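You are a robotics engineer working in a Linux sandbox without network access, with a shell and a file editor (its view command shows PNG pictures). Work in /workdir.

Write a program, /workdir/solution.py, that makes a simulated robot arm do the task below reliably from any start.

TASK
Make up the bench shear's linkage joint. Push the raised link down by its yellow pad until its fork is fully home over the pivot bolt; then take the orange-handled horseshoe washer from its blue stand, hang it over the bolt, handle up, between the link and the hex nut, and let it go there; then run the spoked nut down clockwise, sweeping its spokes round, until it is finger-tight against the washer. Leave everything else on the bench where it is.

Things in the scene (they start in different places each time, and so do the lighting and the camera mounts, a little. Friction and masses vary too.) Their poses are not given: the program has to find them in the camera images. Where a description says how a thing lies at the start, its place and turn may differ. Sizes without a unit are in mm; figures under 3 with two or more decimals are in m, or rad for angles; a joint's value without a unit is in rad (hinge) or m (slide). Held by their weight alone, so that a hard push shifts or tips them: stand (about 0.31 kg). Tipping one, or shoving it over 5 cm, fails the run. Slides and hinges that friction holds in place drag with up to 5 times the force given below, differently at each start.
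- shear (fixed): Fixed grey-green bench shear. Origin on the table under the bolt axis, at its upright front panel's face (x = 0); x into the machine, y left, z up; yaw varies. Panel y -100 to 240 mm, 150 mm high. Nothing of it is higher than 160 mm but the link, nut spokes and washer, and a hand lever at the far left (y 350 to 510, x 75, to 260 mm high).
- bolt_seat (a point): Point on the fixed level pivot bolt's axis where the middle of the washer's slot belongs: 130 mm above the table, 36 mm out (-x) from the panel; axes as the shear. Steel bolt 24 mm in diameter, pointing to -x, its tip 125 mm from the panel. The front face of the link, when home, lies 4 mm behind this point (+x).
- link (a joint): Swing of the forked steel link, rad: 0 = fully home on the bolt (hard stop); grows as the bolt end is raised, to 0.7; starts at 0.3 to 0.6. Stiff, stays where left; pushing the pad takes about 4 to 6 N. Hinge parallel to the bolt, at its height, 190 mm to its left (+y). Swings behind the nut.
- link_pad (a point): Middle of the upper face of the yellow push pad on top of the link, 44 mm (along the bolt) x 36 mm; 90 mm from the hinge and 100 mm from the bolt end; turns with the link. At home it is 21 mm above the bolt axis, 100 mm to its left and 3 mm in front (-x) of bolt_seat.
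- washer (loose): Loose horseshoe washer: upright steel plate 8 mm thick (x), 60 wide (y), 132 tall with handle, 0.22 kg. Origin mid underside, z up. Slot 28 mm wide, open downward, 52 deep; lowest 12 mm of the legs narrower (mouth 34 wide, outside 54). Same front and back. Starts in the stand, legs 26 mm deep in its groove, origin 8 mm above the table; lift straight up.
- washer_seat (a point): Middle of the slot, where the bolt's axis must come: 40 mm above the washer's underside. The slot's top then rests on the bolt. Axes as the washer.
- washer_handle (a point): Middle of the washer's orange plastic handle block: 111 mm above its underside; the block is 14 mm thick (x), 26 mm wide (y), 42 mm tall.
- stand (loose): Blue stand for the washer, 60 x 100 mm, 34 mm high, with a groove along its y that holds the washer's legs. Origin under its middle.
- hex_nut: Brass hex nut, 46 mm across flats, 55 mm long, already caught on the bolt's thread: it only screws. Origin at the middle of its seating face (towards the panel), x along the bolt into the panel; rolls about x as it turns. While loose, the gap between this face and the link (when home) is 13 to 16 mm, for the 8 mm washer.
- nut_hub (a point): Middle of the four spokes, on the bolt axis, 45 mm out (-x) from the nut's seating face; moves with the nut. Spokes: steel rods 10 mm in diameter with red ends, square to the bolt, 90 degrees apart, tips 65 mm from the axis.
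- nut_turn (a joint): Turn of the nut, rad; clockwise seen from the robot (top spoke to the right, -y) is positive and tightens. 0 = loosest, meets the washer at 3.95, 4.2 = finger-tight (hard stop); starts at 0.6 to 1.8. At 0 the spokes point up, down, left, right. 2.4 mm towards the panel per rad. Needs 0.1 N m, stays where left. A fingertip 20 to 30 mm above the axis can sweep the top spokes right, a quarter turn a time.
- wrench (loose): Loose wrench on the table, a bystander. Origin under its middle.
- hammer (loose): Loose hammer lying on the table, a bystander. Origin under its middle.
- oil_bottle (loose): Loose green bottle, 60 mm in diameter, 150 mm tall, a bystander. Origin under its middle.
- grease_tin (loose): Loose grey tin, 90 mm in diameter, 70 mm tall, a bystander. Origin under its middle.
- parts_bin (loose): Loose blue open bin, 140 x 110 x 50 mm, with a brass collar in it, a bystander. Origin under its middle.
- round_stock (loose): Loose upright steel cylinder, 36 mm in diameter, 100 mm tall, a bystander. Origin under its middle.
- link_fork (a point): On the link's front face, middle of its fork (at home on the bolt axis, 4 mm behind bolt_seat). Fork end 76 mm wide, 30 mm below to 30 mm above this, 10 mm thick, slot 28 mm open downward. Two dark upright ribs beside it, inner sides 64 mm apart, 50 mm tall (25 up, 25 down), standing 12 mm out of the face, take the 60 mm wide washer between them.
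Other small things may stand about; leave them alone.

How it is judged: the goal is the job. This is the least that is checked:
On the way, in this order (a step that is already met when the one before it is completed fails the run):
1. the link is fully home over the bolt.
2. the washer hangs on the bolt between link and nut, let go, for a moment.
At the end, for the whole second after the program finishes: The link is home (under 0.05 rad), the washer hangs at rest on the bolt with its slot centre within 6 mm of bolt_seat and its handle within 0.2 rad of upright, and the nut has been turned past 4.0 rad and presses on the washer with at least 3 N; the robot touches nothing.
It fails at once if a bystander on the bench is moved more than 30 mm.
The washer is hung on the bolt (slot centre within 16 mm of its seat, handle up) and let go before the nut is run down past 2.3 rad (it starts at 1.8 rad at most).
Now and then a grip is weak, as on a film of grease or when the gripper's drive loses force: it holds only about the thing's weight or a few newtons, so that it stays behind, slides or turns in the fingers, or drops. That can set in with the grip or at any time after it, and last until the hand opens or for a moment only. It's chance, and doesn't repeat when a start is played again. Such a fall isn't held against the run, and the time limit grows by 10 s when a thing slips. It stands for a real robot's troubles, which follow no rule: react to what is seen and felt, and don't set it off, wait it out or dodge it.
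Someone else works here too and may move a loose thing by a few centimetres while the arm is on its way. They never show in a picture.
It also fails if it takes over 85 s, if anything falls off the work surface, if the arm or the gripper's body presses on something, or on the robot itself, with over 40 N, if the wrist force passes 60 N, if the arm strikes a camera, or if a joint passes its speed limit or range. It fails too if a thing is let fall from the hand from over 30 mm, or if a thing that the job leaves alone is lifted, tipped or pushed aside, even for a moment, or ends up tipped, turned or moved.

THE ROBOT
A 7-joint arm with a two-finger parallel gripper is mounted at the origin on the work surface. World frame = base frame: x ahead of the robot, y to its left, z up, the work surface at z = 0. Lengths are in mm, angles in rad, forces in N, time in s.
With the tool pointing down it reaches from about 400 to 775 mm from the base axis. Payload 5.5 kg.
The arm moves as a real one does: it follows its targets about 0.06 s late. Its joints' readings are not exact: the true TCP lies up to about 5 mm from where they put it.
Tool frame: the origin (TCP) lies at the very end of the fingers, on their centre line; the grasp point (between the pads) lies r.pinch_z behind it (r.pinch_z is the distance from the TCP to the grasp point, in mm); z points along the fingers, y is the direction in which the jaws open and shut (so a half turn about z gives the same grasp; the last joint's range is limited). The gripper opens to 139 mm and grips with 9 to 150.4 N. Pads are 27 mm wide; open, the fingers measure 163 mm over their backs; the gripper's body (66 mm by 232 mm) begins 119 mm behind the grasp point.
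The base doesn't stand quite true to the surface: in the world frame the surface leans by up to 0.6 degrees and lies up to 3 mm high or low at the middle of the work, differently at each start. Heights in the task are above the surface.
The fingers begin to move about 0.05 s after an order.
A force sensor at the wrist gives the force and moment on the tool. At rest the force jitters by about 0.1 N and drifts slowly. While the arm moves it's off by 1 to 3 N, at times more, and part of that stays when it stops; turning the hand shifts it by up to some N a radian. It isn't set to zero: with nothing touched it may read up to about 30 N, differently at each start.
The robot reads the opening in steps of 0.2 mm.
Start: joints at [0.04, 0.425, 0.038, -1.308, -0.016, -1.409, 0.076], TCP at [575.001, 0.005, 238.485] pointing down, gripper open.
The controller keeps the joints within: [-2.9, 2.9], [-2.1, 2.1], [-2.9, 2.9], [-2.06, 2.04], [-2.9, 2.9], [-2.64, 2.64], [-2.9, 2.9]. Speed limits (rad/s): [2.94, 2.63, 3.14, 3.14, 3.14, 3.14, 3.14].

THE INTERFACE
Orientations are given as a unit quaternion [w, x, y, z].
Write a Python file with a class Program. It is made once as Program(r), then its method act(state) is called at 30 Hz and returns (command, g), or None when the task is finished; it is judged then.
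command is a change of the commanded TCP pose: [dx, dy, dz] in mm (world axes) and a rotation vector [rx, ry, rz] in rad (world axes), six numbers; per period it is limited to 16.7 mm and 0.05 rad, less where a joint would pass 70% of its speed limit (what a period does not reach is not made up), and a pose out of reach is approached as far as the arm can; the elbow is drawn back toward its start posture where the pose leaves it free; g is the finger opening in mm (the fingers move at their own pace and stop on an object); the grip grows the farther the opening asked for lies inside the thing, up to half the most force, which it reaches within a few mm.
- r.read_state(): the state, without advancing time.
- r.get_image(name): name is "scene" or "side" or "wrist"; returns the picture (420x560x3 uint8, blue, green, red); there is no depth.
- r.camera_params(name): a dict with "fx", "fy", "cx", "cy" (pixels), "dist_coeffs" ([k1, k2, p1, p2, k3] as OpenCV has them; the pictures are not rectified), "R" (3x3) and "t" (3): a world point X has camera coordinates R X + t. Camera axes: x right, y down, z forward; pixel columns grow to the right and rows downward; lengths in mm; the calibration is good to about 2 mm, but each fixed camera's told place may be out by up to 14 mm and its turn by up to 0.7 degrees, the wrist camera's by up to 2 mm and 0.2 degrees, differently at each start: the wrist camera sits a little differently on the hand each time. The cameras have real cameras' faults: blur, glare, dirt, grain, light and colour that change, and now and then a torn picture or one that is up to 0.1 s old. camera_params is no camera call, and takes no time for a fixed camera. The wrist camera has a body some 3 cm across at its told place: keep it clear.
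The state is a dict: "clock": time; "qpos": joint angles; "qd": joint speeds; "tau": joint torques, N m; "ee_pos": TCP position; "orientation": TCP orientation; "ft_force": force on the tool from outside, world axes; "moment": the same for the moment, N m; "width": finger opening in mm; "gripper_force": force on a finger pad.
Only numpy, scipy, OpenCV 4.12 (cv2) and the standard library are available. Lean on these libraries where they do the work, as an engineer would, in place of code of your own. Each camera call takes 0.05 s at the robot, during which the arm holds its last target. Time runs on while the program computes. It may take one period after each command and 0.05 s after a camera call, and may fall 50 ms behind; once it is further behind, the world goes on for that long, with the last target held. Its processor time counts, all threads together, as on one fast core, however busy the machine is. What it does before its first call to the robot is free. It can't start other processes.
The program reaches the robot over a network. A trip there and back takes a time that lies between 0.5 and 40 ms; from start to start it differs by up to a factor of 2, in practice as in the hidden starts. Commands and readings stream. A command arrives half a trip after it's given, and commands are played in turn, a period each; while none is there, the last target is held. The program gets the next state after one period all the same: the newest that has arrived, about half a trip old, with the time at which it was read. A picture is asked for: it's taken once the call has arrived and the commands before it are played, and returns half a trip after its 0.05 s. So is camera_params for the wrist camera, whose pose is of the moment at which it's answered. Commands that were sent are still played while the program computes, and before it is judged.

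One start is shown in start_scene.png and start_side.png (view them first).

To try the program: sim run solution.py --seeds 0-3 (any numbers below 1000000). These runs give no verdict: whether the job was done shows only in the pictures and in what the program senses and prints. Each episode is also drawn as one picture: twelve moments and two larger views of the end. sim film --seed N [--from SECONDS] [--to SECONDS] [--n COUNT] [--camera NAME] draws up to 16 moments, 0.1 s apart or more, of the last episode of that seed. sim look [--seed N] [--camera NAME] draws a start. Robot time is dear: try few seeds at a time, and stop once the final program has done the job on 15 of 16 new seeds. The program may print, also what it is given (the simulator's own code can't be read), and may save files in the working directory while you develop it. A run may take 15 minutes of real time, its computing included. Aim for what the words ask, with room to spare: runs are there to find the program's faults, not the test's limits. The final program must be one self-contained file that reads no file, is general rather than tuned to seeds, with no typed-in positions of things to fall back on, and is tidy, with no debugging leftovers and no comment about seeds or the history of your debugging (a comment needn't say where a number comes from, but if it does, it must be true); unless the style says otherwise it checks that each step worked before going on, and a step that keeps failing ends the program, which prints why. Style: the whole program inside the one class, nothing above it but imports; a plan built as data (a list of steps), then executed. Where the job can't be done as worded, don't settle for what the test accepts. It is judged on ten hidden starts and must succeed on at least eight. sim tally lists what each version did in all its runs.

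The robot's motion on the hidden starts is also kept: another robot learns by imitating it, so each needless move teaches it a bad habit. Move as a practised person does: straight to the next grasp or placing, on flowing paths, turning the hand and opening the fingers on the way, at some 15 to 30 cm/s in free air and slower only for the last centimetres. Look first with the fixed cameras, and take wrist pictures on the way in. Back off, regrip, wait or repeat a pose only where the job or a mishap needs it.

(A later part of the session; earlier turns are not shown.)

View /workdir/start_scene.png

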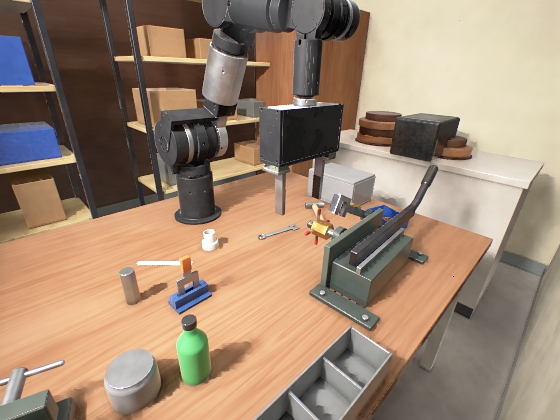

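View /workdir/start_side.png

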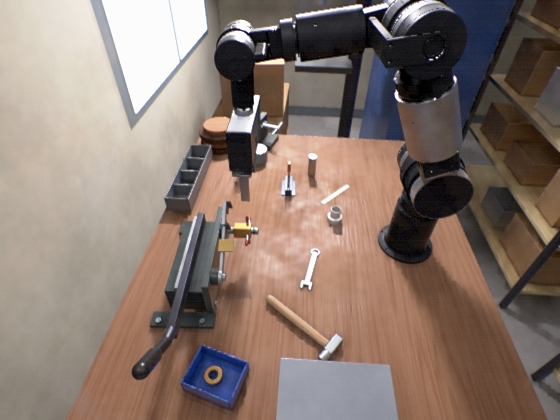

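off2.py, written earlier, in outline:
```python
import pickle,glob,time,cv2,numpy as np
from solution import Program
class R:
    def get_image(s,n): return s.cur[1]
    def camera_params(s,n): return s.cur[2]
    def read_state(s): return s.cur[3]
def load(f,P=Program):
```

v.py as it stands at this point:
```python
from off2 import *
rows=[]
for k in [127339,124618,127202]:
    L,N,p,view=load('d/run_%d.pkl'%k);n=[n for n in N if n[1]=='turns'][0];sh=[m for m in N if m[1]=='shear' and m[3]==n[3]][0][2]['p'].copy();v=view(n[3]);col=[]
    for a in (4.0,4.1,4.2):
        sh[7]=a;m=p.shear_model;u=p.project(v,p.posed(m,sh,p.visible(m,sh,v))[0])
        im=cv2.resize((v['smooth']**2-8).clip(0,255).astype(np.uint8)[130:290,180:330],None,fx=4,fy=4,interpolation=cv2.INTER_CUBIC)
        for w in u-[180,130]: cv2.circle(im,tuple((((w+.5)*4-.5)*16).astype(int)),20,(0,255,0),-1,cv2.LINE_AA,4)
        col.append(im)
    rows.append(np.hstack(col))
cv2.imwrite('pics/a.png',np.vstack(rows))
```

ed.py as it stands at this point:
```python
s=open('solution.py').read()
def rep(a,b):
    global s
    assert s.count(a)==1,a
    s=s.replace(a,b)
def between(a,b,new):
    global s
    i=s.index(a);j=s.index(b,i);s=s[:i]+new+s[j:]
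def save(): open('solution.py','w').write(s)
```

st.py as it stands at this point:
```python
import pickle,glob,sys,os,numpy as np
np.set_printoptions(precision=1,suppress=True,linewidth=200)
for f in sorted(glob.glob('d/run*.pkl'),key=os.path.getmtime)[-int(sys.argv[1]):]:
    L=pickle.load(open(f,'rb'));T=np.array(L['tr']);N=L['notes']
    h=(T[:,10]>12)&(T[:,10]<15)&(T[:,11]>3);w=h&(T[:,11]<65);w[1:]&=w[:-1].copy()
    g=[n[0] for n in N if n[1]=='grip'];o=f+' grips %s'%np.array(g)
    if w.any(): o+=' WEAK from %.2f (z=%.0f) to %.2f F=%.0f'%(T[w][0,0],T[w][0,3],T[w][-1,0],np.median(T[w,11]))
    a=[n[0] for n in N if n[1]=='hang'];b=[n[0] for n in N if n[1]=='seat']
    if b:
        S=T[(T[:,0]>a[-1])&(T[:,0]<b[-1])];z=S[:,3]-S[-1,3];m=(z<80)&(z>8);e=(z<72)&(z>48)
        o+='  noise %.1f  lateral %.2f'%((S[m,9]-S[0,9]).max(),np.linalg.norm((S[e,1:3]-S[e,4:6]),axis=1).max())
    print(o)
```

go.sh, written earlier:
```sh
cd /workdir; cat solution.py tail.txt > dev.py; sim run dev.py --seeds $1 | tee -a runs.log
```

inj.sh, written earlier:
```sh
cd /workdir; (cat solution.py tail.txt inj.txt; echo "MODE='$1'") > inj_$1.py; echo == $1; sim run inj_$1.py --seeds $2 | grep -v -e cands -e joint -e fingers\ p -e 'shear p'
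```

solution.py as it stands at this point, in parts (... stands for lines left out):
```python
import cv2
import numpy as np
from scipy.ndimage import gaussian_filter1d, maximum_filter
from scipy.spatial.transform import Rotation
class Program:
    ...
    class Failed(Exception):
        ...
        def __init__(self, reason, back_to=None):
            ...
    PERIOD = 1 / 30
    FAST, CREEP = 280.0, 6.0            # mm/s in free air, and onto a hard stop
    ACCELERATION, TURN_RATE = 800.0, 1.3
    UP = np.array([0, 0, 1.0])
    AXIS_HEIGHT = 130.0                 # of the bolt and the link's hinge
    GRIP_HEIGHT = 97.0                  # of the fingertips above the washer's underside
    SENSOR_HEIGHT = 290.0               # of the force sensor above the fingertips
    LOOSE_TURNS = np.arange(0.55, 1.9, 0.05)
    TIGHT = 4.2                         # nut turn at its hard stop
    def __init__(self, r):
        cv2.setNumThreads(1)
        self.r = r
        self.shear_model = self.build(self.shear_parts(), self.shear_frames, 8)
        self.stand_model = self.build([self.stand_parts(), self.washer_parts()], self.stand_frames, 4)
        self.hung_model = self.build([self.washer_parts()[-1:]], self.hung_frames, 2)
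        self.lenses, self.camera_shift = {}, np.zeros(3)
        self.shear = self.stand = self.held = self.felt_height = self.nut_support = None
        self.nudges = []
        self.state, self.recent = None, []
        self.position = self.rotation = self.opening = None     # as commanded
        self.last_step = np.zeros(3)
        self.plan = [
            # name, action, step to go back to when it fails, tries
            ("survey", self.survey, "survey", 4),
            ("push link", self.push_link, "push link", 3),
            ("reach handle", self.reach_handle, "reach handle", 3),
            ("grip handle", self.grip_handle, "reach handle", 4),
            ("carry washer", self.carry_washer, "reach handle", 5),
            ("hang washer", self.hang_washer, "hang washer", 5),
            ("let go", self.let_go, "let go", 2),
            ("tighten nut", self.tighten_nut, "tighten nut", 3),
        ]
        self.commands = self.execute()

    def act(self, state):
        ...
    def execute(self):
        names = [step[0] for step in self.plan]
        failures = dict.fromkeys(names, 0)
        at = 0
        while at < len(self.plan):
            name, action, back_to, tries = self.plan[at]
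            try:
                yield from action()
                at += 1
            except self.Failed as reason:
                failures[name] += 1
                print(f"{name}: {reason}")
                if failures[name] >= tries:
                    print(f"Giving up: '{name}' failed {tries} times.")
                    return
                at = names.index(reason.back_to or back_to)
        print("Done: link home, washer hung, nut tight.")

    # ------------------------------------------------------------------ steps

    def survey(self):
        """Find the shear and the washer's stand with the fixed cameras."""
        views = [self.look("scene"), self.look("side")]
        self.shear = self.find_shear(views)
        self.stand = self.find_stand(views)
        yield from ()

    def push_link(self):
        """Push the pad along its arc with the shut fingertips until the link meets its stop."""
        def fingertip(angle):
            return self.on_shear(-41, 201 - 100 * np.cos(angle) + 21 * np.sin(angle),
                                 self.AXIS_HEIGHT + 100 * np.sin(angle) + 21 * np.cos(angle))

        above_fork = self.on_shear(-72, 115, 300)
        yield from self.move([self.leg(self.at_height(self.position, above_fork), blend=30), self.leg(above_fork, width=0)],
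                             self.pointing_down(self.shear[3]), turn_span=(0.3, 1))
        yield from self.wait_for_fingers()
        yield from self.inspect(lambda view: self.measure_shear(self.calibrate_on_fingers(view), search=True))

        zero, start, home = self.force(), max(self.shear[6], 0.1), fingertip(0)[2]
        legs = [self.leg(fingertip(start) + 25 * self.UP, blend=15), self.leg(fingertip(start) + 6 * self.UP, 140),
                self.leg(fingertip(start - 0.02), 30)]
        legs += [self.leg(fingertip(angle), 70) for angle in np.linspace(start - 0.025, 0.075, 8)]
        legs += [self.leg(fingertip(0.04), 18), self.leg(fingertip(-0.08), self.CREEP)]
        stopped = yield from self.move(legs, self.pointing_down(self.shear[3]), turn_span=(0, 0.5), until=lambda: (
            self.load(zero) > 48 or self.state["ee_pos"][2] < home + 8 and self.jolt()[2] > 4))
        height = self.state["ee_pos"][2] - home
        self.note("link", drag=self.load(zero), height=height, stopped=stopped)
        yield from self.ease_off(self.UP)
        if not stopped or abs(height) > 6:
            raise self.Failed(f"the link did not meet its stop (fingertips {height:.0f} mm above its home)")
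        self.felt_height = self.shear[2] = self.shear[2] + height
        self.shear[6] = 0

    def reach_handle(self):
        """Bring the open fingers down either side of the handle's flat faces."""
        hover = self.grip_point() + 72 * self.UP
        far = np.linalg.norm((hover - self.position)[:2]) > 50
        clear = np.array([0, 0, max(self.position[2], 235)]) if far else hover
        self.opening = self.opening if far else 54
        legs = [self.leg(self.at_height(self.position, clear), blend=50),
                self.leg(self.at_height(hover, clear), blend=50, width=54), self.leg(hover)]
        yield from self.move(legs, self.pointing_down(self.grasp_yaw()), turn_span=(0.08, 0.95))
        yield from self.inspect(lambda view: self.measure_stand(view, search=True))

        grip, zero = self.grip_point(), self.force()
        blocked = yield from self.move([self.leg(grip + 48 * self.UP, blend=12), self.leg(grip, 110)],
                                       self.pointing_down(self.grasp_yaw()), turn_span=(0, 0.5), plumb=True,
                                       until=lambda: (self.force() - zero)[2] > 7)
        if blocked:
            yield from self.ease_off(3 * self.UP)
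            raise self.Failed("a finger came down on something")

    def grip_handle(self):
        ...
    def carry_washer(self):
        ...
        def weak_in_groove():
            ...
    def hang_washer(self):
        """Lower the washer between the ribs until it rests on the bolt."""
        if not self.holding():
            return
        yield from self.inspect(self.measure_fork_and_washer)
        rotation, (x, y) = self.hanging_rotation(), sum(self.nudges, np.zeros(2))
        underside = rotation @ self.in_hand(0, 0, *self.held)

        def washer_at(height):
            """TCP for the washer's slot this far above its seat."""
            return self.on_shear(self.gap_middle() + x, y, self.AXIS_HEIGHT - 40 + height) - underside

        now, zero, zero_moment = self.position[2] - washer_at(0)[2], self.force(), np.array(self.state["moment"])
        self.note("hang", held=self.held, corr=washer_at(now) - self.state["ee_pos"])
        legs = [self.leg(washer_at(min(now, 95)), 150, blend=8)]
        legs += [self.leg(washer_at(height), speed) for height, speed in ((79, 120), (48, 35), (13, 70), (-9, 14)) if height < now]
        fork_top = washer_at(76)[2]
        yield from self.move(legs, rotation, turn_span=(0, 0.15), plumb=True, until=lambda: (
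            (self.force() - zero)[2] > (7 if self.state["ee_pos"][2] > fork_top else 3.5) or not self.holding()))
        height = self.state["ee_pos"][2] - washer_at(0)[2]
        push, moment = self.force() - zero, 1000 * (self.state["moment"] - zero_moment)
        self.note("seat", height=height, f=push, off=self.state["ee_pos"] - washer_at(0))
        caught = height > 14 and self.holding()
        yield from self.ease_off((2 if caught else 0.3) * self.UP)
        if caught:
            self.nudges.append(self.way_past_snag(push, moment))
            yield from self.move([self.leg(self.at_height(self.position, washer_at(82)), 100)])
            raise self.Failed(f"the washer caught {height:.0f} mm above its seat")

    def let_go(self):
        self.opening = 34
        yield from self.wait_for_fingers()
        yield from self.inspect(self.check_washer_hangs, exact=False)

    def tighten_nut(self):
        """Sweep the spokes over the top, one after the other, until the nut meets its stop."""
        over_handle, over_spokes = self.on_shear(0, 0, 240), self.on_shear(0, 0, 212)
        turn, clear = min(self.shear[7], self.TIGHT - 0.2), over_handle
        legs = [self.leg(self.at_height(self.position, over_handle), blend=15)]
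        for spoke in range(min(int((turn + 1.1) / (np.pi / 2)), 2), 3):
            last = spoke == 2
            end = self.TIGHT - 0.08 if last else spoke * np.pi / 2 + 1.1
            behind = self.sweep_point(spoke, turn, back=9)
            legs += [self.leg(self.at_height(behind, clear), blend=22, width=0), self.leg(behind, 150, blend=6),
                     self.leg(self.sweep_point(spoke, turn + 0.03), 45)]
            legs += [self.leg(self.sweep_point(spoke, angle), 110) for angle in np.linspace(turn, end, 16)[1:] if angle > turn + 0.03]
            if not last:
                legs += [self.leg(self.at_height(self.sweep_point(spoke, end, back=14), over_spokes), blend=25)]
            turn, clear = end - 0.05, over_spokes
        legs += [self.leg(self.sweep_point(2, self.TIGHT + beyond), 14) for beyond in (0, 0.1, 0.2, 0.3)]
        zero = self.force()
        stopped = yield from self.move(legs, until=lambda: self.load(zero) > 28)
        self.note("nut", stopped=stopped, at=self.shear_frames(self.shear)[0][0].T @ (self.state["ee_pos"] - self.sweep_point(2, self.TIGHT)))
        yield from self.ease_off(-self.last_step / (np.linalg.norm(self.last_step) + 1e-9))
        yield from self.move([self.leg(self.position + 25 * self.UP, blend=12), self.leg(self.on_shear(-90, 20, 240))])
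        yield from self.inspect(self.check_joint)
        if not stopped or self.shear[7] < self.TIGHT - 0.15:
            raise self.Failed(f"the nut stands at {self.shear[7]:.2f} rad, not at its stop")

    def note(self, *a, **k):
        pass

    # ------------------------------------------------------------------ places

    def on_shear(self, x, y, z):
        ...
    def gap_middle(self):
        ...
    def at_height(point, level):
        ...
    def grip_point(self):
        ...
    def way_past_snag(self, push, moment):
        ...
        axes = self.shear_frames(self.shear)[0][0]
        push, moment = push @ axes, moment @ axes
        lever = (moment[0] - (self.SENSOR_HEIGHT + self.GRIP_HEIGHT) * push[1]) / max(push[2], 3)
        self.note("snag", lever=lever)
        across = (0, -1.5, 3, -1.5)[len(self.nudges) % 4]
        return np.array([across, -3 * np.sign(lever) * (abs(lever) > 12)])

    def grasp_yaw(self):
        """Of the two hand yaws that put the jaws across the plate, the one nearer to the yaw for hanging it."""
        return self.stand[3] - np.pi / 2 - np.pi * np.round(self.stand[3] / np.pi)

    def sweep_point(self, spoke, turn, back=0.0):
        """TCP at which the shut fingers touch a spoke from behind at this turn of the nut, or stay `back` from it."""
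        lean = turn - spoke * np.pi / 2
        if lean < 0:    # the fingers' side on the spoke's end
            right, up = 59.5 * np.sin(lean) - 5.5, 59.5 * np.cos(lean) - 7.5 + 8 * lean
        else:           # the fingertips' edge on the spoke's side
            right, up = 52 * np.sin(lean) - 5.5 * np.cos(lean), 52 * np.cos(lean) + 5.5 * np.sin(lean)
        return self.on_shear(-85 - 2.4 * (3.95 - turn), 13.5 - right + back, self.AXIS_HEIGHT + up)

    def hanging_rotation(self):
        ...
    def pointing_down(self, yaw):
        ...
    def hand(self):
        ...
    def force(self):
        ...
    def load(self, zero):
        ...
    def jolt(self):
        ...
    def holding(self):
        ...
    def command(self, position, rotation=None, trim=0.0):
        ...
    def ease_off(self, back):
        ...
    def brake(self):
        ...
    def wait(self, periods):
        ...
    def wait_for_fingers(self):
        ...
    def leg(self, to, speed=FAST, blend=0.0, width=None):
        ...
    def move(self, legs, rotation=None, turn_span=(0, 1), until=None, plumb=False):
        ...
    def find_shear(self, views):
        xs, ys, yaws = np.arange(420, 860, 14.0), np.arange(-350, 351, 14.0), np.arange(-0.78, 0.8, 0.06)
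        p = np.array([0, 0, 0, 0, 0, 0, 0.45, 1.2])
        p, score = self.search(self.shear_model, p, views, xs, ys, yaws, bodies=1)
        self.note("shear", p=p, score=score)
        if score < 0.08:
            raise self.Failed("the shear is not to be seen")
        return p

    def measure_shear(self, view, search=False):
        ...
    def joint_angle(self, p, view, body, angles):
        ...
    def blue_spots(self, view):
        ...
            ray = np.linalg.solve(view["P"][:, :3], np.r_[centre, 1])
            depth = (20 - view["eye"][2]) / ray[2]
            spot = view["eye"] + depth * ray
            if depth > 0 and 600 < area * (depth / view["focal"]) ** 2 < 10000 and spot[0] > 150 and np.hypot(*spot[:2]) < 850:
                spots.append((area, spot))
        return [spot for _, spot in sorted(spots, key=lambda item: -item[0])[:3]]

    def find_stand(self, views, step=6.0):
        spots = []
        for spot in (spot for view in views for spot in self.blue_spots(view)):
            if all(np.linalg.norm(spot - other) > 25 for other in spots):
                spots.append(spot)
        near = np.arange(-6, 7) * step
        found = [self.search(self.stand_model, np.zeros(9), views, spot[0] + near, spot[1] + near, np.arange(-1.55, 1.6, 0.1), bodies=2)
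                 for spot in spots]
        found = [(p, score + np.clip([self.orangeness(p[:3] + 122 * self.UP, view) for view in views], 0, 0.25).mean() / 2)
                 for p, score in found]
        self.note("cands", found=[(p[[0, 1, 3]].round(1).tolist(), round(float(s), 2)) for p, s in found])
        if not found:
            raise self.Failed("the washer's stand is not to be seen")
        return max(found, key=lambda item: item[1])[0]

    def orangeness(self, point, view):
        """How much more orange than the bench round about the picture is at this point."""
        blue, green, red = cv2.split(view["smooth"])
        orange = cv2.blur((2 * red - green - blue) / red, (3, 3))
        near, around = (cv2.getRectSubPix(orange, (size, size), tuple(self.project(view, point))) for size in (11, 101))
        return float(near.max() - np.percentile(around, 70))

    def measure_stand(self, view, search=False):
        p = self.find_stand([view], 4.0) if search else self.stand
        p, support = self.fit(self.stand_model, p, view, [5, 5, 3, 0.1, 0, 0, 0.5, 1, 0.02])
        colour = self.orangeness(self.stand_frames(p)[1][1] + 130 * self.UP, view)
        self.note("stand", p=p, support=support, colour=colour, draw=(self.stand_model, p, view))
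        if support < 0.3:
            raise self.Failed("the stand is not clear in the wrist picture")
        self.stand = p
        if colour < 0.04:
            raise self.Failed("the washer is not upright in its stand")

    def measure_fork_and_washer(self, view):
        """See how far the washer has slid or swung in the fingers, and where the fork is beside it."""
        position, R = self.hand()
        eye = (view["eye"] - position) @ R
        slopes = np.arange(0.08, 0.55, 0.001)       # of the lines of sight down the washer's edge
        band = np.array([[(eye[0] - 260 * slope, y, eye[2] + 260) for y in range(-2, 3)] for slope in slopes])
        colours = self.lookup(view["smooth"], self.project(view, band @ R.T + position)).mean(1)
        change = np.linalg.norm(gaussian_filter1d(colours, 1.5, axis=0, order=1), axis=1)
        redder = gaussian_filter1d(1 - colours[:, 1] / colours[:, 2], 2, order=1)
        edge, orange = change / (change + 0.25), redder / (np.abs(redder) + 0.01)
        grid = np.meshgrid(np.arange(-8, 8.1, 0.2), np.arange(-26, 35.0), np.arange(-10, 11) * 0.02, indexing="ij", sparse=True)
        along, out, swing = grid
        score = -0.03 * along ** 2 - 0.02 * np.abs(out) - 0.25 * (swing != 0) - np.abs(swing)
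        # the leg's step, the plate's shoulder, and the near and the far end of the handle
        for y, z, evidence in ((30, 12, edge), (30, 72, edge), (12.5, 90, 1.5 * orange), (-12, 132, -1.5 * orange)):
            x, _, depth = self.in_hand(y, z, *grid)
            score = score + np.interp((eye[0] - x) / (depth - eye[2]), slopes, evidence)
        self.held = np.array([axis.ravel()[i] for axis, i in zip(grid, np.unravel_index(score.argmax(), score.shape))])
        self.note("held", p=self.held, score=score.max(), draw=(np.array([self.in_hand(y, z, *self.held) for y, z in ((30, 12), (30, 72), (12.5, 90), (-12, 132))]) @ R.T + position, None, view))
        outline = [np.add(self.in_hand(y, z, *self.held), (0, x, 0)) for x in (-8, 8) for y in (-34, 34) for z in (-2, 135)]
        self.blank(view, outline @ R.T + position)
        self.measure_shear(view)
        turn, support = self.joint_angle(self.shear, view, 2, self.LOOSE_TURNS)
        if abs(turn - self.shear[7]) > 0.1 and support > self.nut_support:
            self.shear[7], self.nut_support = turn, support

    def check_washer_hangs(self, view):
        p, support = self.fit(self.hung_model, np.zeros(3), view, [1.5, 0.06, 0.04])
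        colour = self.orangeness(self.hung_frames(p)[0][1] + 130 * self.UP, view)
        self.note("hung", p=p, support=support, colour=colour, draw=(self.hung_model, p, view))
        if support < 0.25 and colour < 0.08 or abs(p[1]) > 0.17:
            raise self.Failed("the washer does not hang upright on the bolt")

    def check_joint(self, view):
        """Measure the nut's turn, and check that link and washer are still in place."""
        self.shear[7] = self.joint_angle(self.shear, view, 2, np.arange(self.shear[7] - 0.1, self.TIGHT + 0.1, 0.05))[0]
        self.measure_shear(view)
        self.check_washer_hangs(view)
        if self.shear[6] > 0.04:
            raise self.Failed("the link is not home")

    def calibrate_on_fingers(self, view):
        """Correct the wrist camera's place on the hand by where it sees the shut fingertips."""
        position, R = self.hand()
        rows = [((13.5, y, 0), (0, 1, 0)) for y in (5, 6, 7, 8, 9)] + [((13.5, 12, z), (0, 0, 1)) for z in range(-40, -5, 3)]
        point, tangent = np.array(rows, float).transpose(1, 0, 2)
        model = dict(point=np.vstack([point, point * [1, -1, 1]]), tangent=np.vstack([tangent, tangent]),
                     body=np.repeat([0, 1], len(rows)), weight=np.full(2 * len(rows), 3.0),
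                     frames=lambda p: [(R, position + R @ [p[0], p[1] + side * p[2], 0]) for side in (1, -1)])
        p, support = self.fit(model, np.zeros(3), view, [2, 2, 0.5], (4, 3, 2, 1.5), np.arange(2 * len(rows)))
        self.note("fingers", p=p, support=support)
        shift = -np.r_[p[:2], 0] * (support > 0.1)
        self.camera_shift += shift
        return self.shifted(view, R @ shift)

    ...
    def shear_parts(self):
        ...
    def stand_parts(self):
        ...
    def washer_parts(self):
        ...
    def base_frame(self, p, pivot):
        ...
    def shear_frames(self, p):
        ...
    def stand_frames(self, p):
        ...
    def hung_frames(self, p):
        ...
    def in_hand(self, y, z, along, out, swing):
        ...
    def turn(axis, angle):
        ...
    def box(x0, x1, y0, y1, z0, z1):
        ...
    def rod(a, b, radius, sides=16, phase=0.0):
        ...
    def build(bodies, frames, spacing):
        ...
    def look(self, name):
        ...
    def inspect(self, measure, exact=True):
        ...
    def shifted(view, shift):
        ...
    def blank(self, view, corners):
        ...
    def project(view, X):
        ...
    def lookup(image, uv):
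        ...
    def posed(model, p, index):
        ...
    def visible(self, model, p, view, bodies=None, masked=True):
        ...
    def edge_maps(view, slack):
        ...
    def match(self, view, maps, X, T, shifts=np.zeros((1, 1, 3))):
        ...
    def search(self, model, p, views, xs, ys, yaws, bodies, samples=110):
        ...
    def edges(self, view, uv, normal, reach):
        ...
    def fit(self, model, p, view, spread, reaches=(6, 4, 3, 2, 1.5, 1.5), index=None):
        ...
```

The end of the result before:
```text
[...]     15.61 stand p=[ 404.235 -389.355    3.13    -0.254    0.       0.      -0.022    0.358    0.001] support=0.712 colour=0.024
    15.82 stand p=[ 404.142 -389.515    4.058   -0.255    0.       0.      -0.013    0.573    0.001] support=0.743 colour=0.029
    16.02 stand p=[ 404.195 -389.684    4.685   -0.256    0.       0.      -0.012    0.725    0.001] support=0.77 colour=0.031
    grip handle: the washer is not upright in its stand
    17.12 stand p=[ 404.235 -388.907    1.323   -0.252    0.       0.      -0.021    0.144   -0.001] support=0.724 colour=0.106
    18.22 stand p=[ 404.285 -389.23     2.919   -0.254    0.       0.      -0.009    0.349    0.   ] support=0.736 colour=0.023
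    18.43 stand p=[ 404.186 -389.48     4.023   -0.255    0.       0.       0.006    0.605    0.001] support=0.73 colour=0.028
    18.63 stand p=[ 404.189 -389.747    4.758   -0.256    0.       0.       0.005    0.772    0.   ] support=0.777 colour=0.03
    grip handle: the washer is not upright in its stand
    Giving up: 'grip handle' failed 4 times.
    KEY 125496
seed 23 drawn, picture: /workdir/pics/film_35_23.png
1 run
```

```bash
cd /workdir; cat > v.py <<'E'
from off2 import *
L=pickle.load(open('d/run_125496.pkl','rb'));M=pickle.load(open('d/run_126584.pkl','rb'))
cv2.imwrite('pics/a.png',np.vstack([np.hstack([L['im'][i][1] for i in (0,1,2)]),np.hstack([L['im'][3][1],L['im'][4][1],M['im'][3][1]])]))
print(L['im'][4][1][265,268],L['im'][4][1][265,330],L['im'][4][1][170,255],[n[2] for n in L['notes'] if n[1]=='cands'][0])
E
python3 v.py
```

View /workdir/pics/a.png

```text
[139 213 250] [120 136 163] [238 177 137] {'found': [([406.8, -380.2, -0.2], 0.43), ([571.0, 640.2, 0.6], 0.07)]}
```

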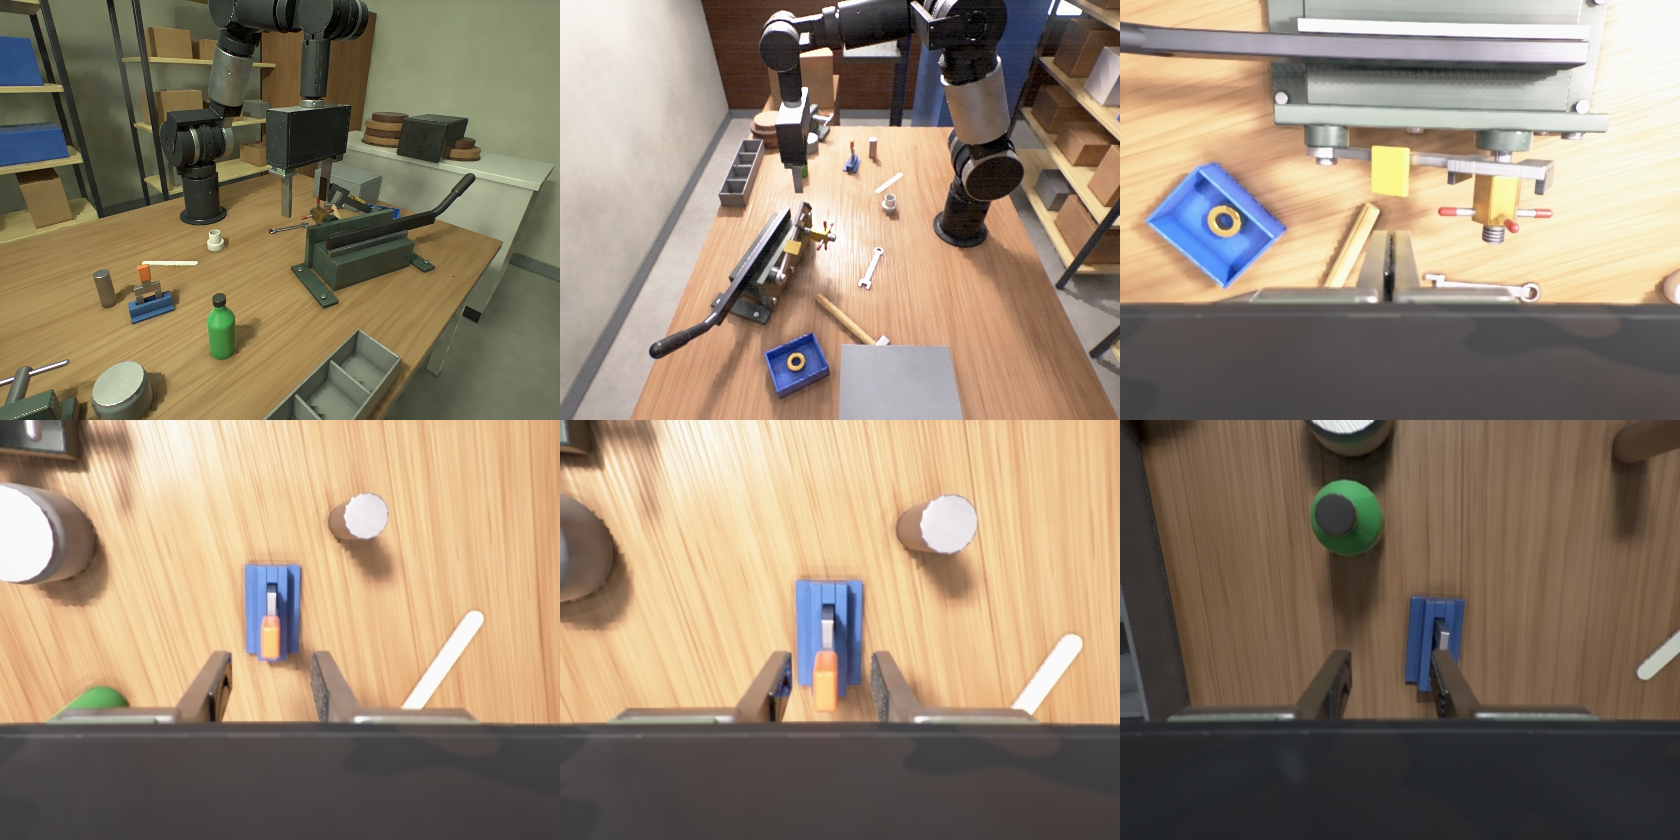

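```bash
cd /workdir; python3 - <<'E'
from ed import *
between("    def measure_stand(self","    def measure_fork",'''    def measure_stand(self, view, search=False):
        """Refine the pose of stand and washer in a wrist picture; with `search`, wherever they are in it."""
        p = self.find_stand([view], 4.0, [self.stand[:3]])[0] if search else self.stand
        p, support = self.fit(self.stand_model, p, view, [5, 5, 3, 0.1, 0, 0, 0.5, 1, 0.02])
        self.note("stand", p=p, support=support, draw=(self.stand_model, p, view))
        if support < 0.35:
            raise self.Failed("the stand is not clear in the wrist picture", back_to="find washer")
        self.stand = p
        handle = self.project(view, self.stand_frames(p)[1][1][None] + 122 * self.UP)
        blue, _, red = self.lookup(view["smooth"], handle)[0]
        if blue > red and self.lookup(view["free"], handle)[0]:
            raise self.Failed("the washer is no longer upright in its stand, and cannot be taken from anywhere else",
                              back_to="find washer")

''')
between("    def find_stand(self","    def orangeness",'''    def find_stand(self, views, step, spots=()):
        """The pose and score of the best match of stand and handle, near the blue spots and any given ones."""
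        spots = list(spots)
        for spot in (spot for view in views for spot in self.blue_spots(view)):
            if all(np.linalg.norm((spot - other)[:2]) > 3 * step for other in spots):
                spots.append(spot)
        near, yaws, found = np.arange(-6, 7) * step, np.arange(-1.55, 1.6, 0.1), [(None, 0.0)]
        for x, y, _ in spots:
            p, score = self.search(self.stand_model, np.zeros(9), views, x + near, y + near, yaws, bodies=2)
            colour = [self.orangeness(p[:3] + 122 * self.UP, view) for view in views]
            found.append((p, score + np.clip(colour, 0, 0.25).mean() / 2))
        self.note("cands", found=[(p[[0, 1, 3]].round(1).tolist(), round(float(s), 2)) for p, s in found[1:]])
        return max(found, key=lambda item: item[1])

''')
between("    def survey(self","    def push_link",'''    def survey(self):
        """Find the shear and the washer's stand with the fixed cameras."""
        views = [self.look("scene"), self.look("side")]
        self.shear = self.find_shear(views)
        self.stand, score = self.find_stand(views, 6.0)
        self.stand_seen = score > 0.22
        yield from ()

''')
rep("    def reach_handle(self):",'''    def find_washer(self):
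        """Look again with the fixed cameras, unless the first look showed the washer well."""
        if not self.stand_seen:
            yield from self.wait(3)
            self.stand, score = self.find_stand([self.look("scene"), self.look("side")], 6.0)
            if score < 0.12:
                raise self.Failed("the washer's stand is not to be seen")
        self.stand_seen = False

    def reach_handle(self):''')
rep('''            ("reach handle", self''','''            ("find washer", self.find_washer, "find washer", 3),
            ("reach handle", self''')
rep('''"tighten nut", 3),
''','''"tighten nut", 3),
            ("check joint", self.check_joint, "check joint", 2),
''')
rep("        self.nudges = []\n","        self.nudges, self.stand_seen, self.seat_felt = [], False, False\n")
rep("""        yield from self.move(legs, self.pointing_down(self.grasp_yaw()), turn_span=(0.08, 0.95))""",
"""        halfway = self.pointing_down(self.shear[3] - np.pi / 4)      # between pushing the link and hanging the washer
        yield from self.move(legs, self.grasp_rotation(halfway if far else self.rotation), turn_span=(0.08, 0.95))""")
rep("self.pointing_down(self.grasp_yaw()), turn_span=(0, 0.5), plumb","self.grasp_rotation(self.rotation), turn_span=(0, 0.5), plumb")
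between("    def grasp_yaw","    def sweep_point",'''    def grasp_rotation(self, near):
        """Of the two rotations that put the jaws across the plate, the one closer to `near`."""
        return max((self.pointing_down(self.stand[3] + side * np.pi / 2) for side in (-1, 1)), key=lambda R: R[:, 0] @ near[:, 0])

''')
rep("""        yield from self.move(legs, rotation, turn_span=(0, 0.15), plumb=True, until=lambda: (""","""        touched = yield from self.move(legs, rotation, turn_span=(0, 0.15), plumb=True, until=lambda: (""")
rep("        caught = height > 14 and self.holding()\n","        caught, self.seat_felt = height > 14 and self.holding(), touched and abs(height) < 7 and self.holding()\n")
rep("washer_at(82)), 100)","washer_at(max(82, height + 8))), 100)")
rep("""    def let_go(self):
""","""    def let_go(self):
        \"\"\"Open the fingers; unless the washer was felt to land on the bolt, see that it hangs there.\"\"\"
""")
rep("""        yield from self.inspect(self.check_washer_hangs, exact=False)
""","""        if self.state["width"] < 25:
            raise self.Failed("the fingers did not open")
        if not self.seat_felt:
            yield from self.inspect(self.check_washer_hangs)
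""")
rep("self.inspect(self.check_joint)","self.inspect(self.measure_nut)")
rep("    def note(self,",'''    def check_joint(self):
        yield from self.inspect(self.check_washer_hangs, exact=False)
        if self.shear[6] > 0.04:
            raise self.Failed("the link is not home")

    def note(self,''')
between("    def check_joint(self, view)","    def calibrate_on_fingers",'''    def measure_nut(self, view):
        self.shear[7] = self.joint_angle(self.shear, view, 2, np.arange(self.shear[7] - 0.3, self.TIGHT + 0.1, 0.05))[0]
        self.measure_shear(view)

''')
rep("np.arange(-0.78, 0.8, 0.06)","np.arange(-0.96, 1, 0.06)")
rep('print("Done: link home, washer hung, nut tight.")','print(f"Done: link at {self.shear[6]:.2f} rad, washer on the bolt, nut tight at {self.shear[7]:.2f} rad.")')
save()
E
bash inj.sh dropmid 23; bash go.sh 23-28 | grep -v -e drawn -e joint -e 'fingers p' -e 'shear p'; python3 st.py 6
```

```text
== dropmid
seed 23: ran (17.67 s, 0.11 s of it while the program computed)
  printed:
    5.59 link drag=15.078 height=-0.133 stopped=True
    9.22 stand p=[ 404.731 -389.369    1.209   -0.252    0.       0.      -0.023    0.193   -0.002] support=0.733
    10.28 stand p=[ 405.001 -389.343    2.458   -0.254    0.       0.      -0.014    0.291   -0.001] support=0.684
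    10.28 grasp miss=[0.965 0.065 2.402]
    10.69 grip width=13.746 force=74.881
    carry washer: the washer slipped out of the fingers
    13.58 stand p=[ 404.102 -391.294    1.163   -0.299    0.       0.       0.066    0.049    0.011] support=0.662
    13.78 stand p=[ 404.031 -391.651    1.143   -0.296    0.       0.       0.052    0.019    0.01 ] support=0.69
    13.99 stand p=[ 403.978 -391.598    1.215   -0.296    0.       0.       0.049    0.021    0.009] support=0.656
    reach handle: the washer is no longer upright in its stand, and cannot be taken from anywhere else
    14.82 stand p=[ 403.661 -391.584    1.398   -0.291    0.       0.      -0.048   -0.028   -0.015] support=0.672
    15.02 stand p=[ 403.772 -391.326    1.358   -0.29     0.       0.      -0.049    0.018   -0.014] support=0.688
    15.22 stand p=[ 403.756 -391.541    1.308   -0.291    0.       0.      -0.049    0.005   -0.014] support=0.686
    reach handle: the washer is no longer upright in its stand, and cannot be taken from anywhere else
    15.88 stand p=[ 403.947 -391.646    1.437   -0.295    0.       0.       0.082   -0.012    0.009] support=0.629
    16.08 stand p=[ 403.792 -391.627    1.511   -0.296    0.       0.      -0.053    0.015   -0.015] support=0.668
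    16.28 stand p=[ 403.77  -391.59     1.549   -0.294    0.       0.      -0.051   -0.01    -0.015] support=0.666
    reach handle: the washer is no longer upright in its stand, and cannot be taken from anywhere else
    Giving up: 'reach handle' failed 3 times.
    KEY 125496
seed 23 drawn, picture: /workdir/pics/film_36_23.png
1 run
seed 23: ran (25.42 s, 0.23 s of it while the program computed)
  printed:
    0.07 cands found=[([406.8, -380.2, -0.2], 0.43), ([571.0, 640.2, 0.6], 0.07)]
    5.58 link drag=13.873 height=0.441 stopped=True
    9.21 cands found=[([402.8, -388.2, -0.2], 0.33), ([405.1, -389.9, -0.2], 0.3)]
    9.21 stand p=[ 403.955 -389.01     1.174   -0.252    0.       0.      -0.016    0.17    -0.002] support=0.719
    10.27 stand p=[ 404.132 -389.097    2.887   -0.253    0.       0.       0.       0.396   -0.002] support=0.72
    10.27 grasp miss=[0.782 0.138 2.86 ]
    10.68 grip width=13.746 force=74.652
    14.20 held p=[ 0.2 -2.   0. ] score=2.456
    14.20 hang held=[ 0.2 -2.   0. ] corr=[-0.087  5.272 -1.581]
    17.41 seat height=-2.196 f=[-3.016  0.632 19.372] off=[ 0.078 -0.017 -2.196]
    22.77 nut stopped=True at=[ 0.327 -3.791 -4.852]
    24.04 hung p=[ 0.118 -0.008  0.022] support=0.272 colour=0.073
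    Done: link at 0.00 rad, washer on the bolt, nut tight at 4.13 rad.
    KEY 125496
seed 24: ran (25.12 s, 0.26 s of it while the program computed)
  printed:
    0.07 cands found=[([466.2, -401.5, -0.1], 0.41), ([615.7, 561.6, 0.4], 0.1), ([476.7, 613.9, 0.6], 0.15), ([466.1, -401.7, -0.1], 0.41)]
    5.21 link drag=11.893 height=0.88 stopped=True
    8.78 cands found=[([454.1, -409.7, -0.1], 0.27), ([454.3, -410.2, -0.0], 0.28)]
    8.78 stand p=[ 454.456 -410.317   -1.017   -0.121    0.       0.      -0.038   -0.072   -0.001] support=0.779
    9.88 stand p=[ 454.432 -409.761   -2.448   -0.118    0.       0.      -0.006   -0.055   -0.004] support=0.711
    9.88 grasp miss=[ 0.265  0.964 -0.539]
    10.29 grip width=13.746 force=75.197
    13.76 held p=[0.2 1.  0. ] score=1.463
    13.76 hang held=[0.2 1.  0. ] corr=[ 0.872  1.189 -1.256]
    16.80 seat height=-0.267 f=[-1.207  0.324 10.866] off=[ 0.024  0.004 -0.267]
    22.47 nut stopped=True at=[ 0.325 -4.678 -5.482]
    23.74 hung p=[ 0.16  -0.035  0.009] support=0.488 colour=-0.005
    Done: link at 0.00 rad, washer on the bolt, nut tight at 4.20 rad.
    KEY 124604
seed 25: ran (24.38 s, 0.17 s of it while the program computed)
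  printed:
    0.07 cands found=[([529.2, 526.7, 0.8], 0.12), ([522.8, -317.4, -0.7], 0.34), ([519.4, -317.8, -0.6], 0.33), ([519.2, -315.5, -0.7], 0.34)]
    4.88 link drag=13.206 height=0.545 stopped=True
    8.03 cands found=[([519.2, -319.5, -0.8], 0.42), ([518.6, -318.9, -0.7], 0.39)]
    8.03 stand p=[ 519.534 -319.734   -0.315   -0.806    0.       0.      -0.006    0.028   -0.002] support=0.796
    9.13 stand p=[ 520.212 -319.171   -0.511   -0.803    0.       0.       0.02    -0.015   -0.005] support=0.735
    9.13 grasp miss=[0.673 0.986 0.566]
    9.54 grip width=13.746 force=75.178
    12.61 held p=[0.2 0.  0. ] score=2.644
    12.61 hang held=[0.2 0.  0. ] corr=[ 0.104  0.942 -1.335]
    15.74 seat height=-1.443 f=[-1.837  0.929 15.395] off=[ 0.067 -0.015 -1.443]
    21.74 nut stopped=True at=[ 0.345 -3.578 -4.005]
    23.00 hung p=[ 0.618 -0.027  0.008] support=0.335 colour=0.245
    Done: link at 0.00 rad, washer on the bolt, nut tight at 4.14 rad.
    KEY 125723
seed 26: ran (23.38 s, 0.32 s of it while the program computed)
  printed:
    0.06 cands found=[([419.5, -238.4, -0.1], 0.4)]
    4.84 link drag=16.058 height=0.69 stopped=True
    7.59 cands found=[([411.5, -246.4, -0.2], 0.37), ([410.2, -246.9, -0.2], 0.36)]
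    7.59 stand p=[ 411.164 -245.68    -0.702   -0.232    0.       0.      -0.002   -0.037    0.001] support=0.825
    8.68 stand p=[ 410.994 -245.482   -1.486   -0.229    0.       0.       0.015    0.11    -0.001] support=0.752
    8.68 grasp miss=[-0.097  0.369 -0.171]
    9.08 grip width=13.746 force=75.157
    12.00 held p=[0.2 0.  0. ] score=2.25
    12.00 hang held=[0.2 0.  0. ] corr=[ 0.951  2.047 -1.717]
    15.01 seat height=0.158 f=[-0.556  0.084  4.233] off=[ 0.013 -0.021  0.158]
    20.57 nut stopped=True at=[-0.272 -4.43  -5.214]
    22.00 hung p=[ 0.575 -0.046  0.009] support=0.336 colour=0.159
    Done: link at 0.01 rad, washer on the bolt, nut tight at 4.17 rad.
    KEY 125931
seed 27: ran (25.4 s, 0.17 s of it while the program computed)
  printed:
    0.07 cands found=[([366.1, -375.9, -0.0], 0.26), ([486.5, 456.5, 1.2], 0.1), ([625.0, 576.6, 0.4], 0.12), ([365.4, -377.5, -0.0], 0.28)]
    5.28 link drag=14.376 height=1.063 stopped=True
    8.94 cands found=[([341.4, -385.5, -0.0], 0.32), ([338.5, -385.7, -0.0], 0.36)]
    8.94 stand p=[ 338.682 -385.868   -0.882   -0.062    0.       0.       0.011   -0.056    0.002] support=0.7
    10.07 stand p=[ 338.829 -385.146   -1.947   -0.065    0.       0.      -0.011   -0.272    0.003] support=0.781
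    10.07 grasp miss=[ 0.765  0.398 -0.16 ]
    10.48 grip width=13.746 force=75.163
    14.15 held p=[-0.2  2.   0. ] score=2.34
    14.15 hang held=[-0.2  2.   0. ] corr=[ 0.802  2.169 -2.156]
    17.36 seat height=-2.494 f=[-2.485  1.074 17.573] off=[ 0.066 -0.022 -2.494]
    22.76 nut stopped=True at=[ 0.387 -5.02  -4.837]
    24.02 hung p=[0.5   0.002 0.007] support=0.395 colour=0.234
    Done: link at 0.00 rad, washer on the bolt, nut tight at 4.16 rad.
    KEY 126322
seed 28: ran (23.52 s, 0.27 s of it while the program computed)
  printed:
    0.07 cands found=[([387.4, -145.6, 0.8], 0.42)]
    4.81 link drag=14.214 height=1.875 stopped=True
    7.50 cands found=[([391.4, -165.6, 0.8], 0.35), ([392.2, -163.9, 0.7], 0.37)]
    7.50 stand p=[ 391.978 -164.542   -0.628    0.7      0.       0.       0.018   -0.121   -0.002] support=0.748
    8.64 stand p=[ 391.976 -163.645   -1.023    0.7      0.       0.       0.076   -0.263   -0.003] support=0.741
    8.64 grasp miss=[0.848 0.623 0.135]
    9.04 grip width=13.746 force=75.152
    11.67 held p=[-0.4  0.   0. ] score=2.404
    11.67 hang held=[-0.4  0.   0. ] corr=[ 0.236  0.537 -1.795]
    14.94 seat height=-3.387 f=[-1.311  0.263 12.595] off=[ 0.058 -0.123 -3.387]
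    20.88 nut stopped=True at=[ 0.543 -4.364 -5.31 ]
    22.14 hung p=[ 0.133 -0.002  0.01 ] support=0.328 colour=0.359
    Done: link at -0.00 rad, washer on the bolt, nut tight at 4.18 rad.
    KEY 122147
6 run
d/run_125931.pkl grips [9.1] WEAK from 10.55 (z=307) to 15.11 F=31  noise 1.4  lateral 0.83
d/run_125496.pkl grips [10.7]  noise 1.3  lateral 0.46
d/run_125723.pkl grips [9.5]  noise 0.7  lateral 0.55
d/run_124604.pkl grips [10.3]  noise 1.1  lateral 0.63
d/run_122147.pkl grips [9.]  noise 1.2  lateral 1.29
d/run_126322.pkl grips [10.5]  noise 0.9  lateral 0.30
```

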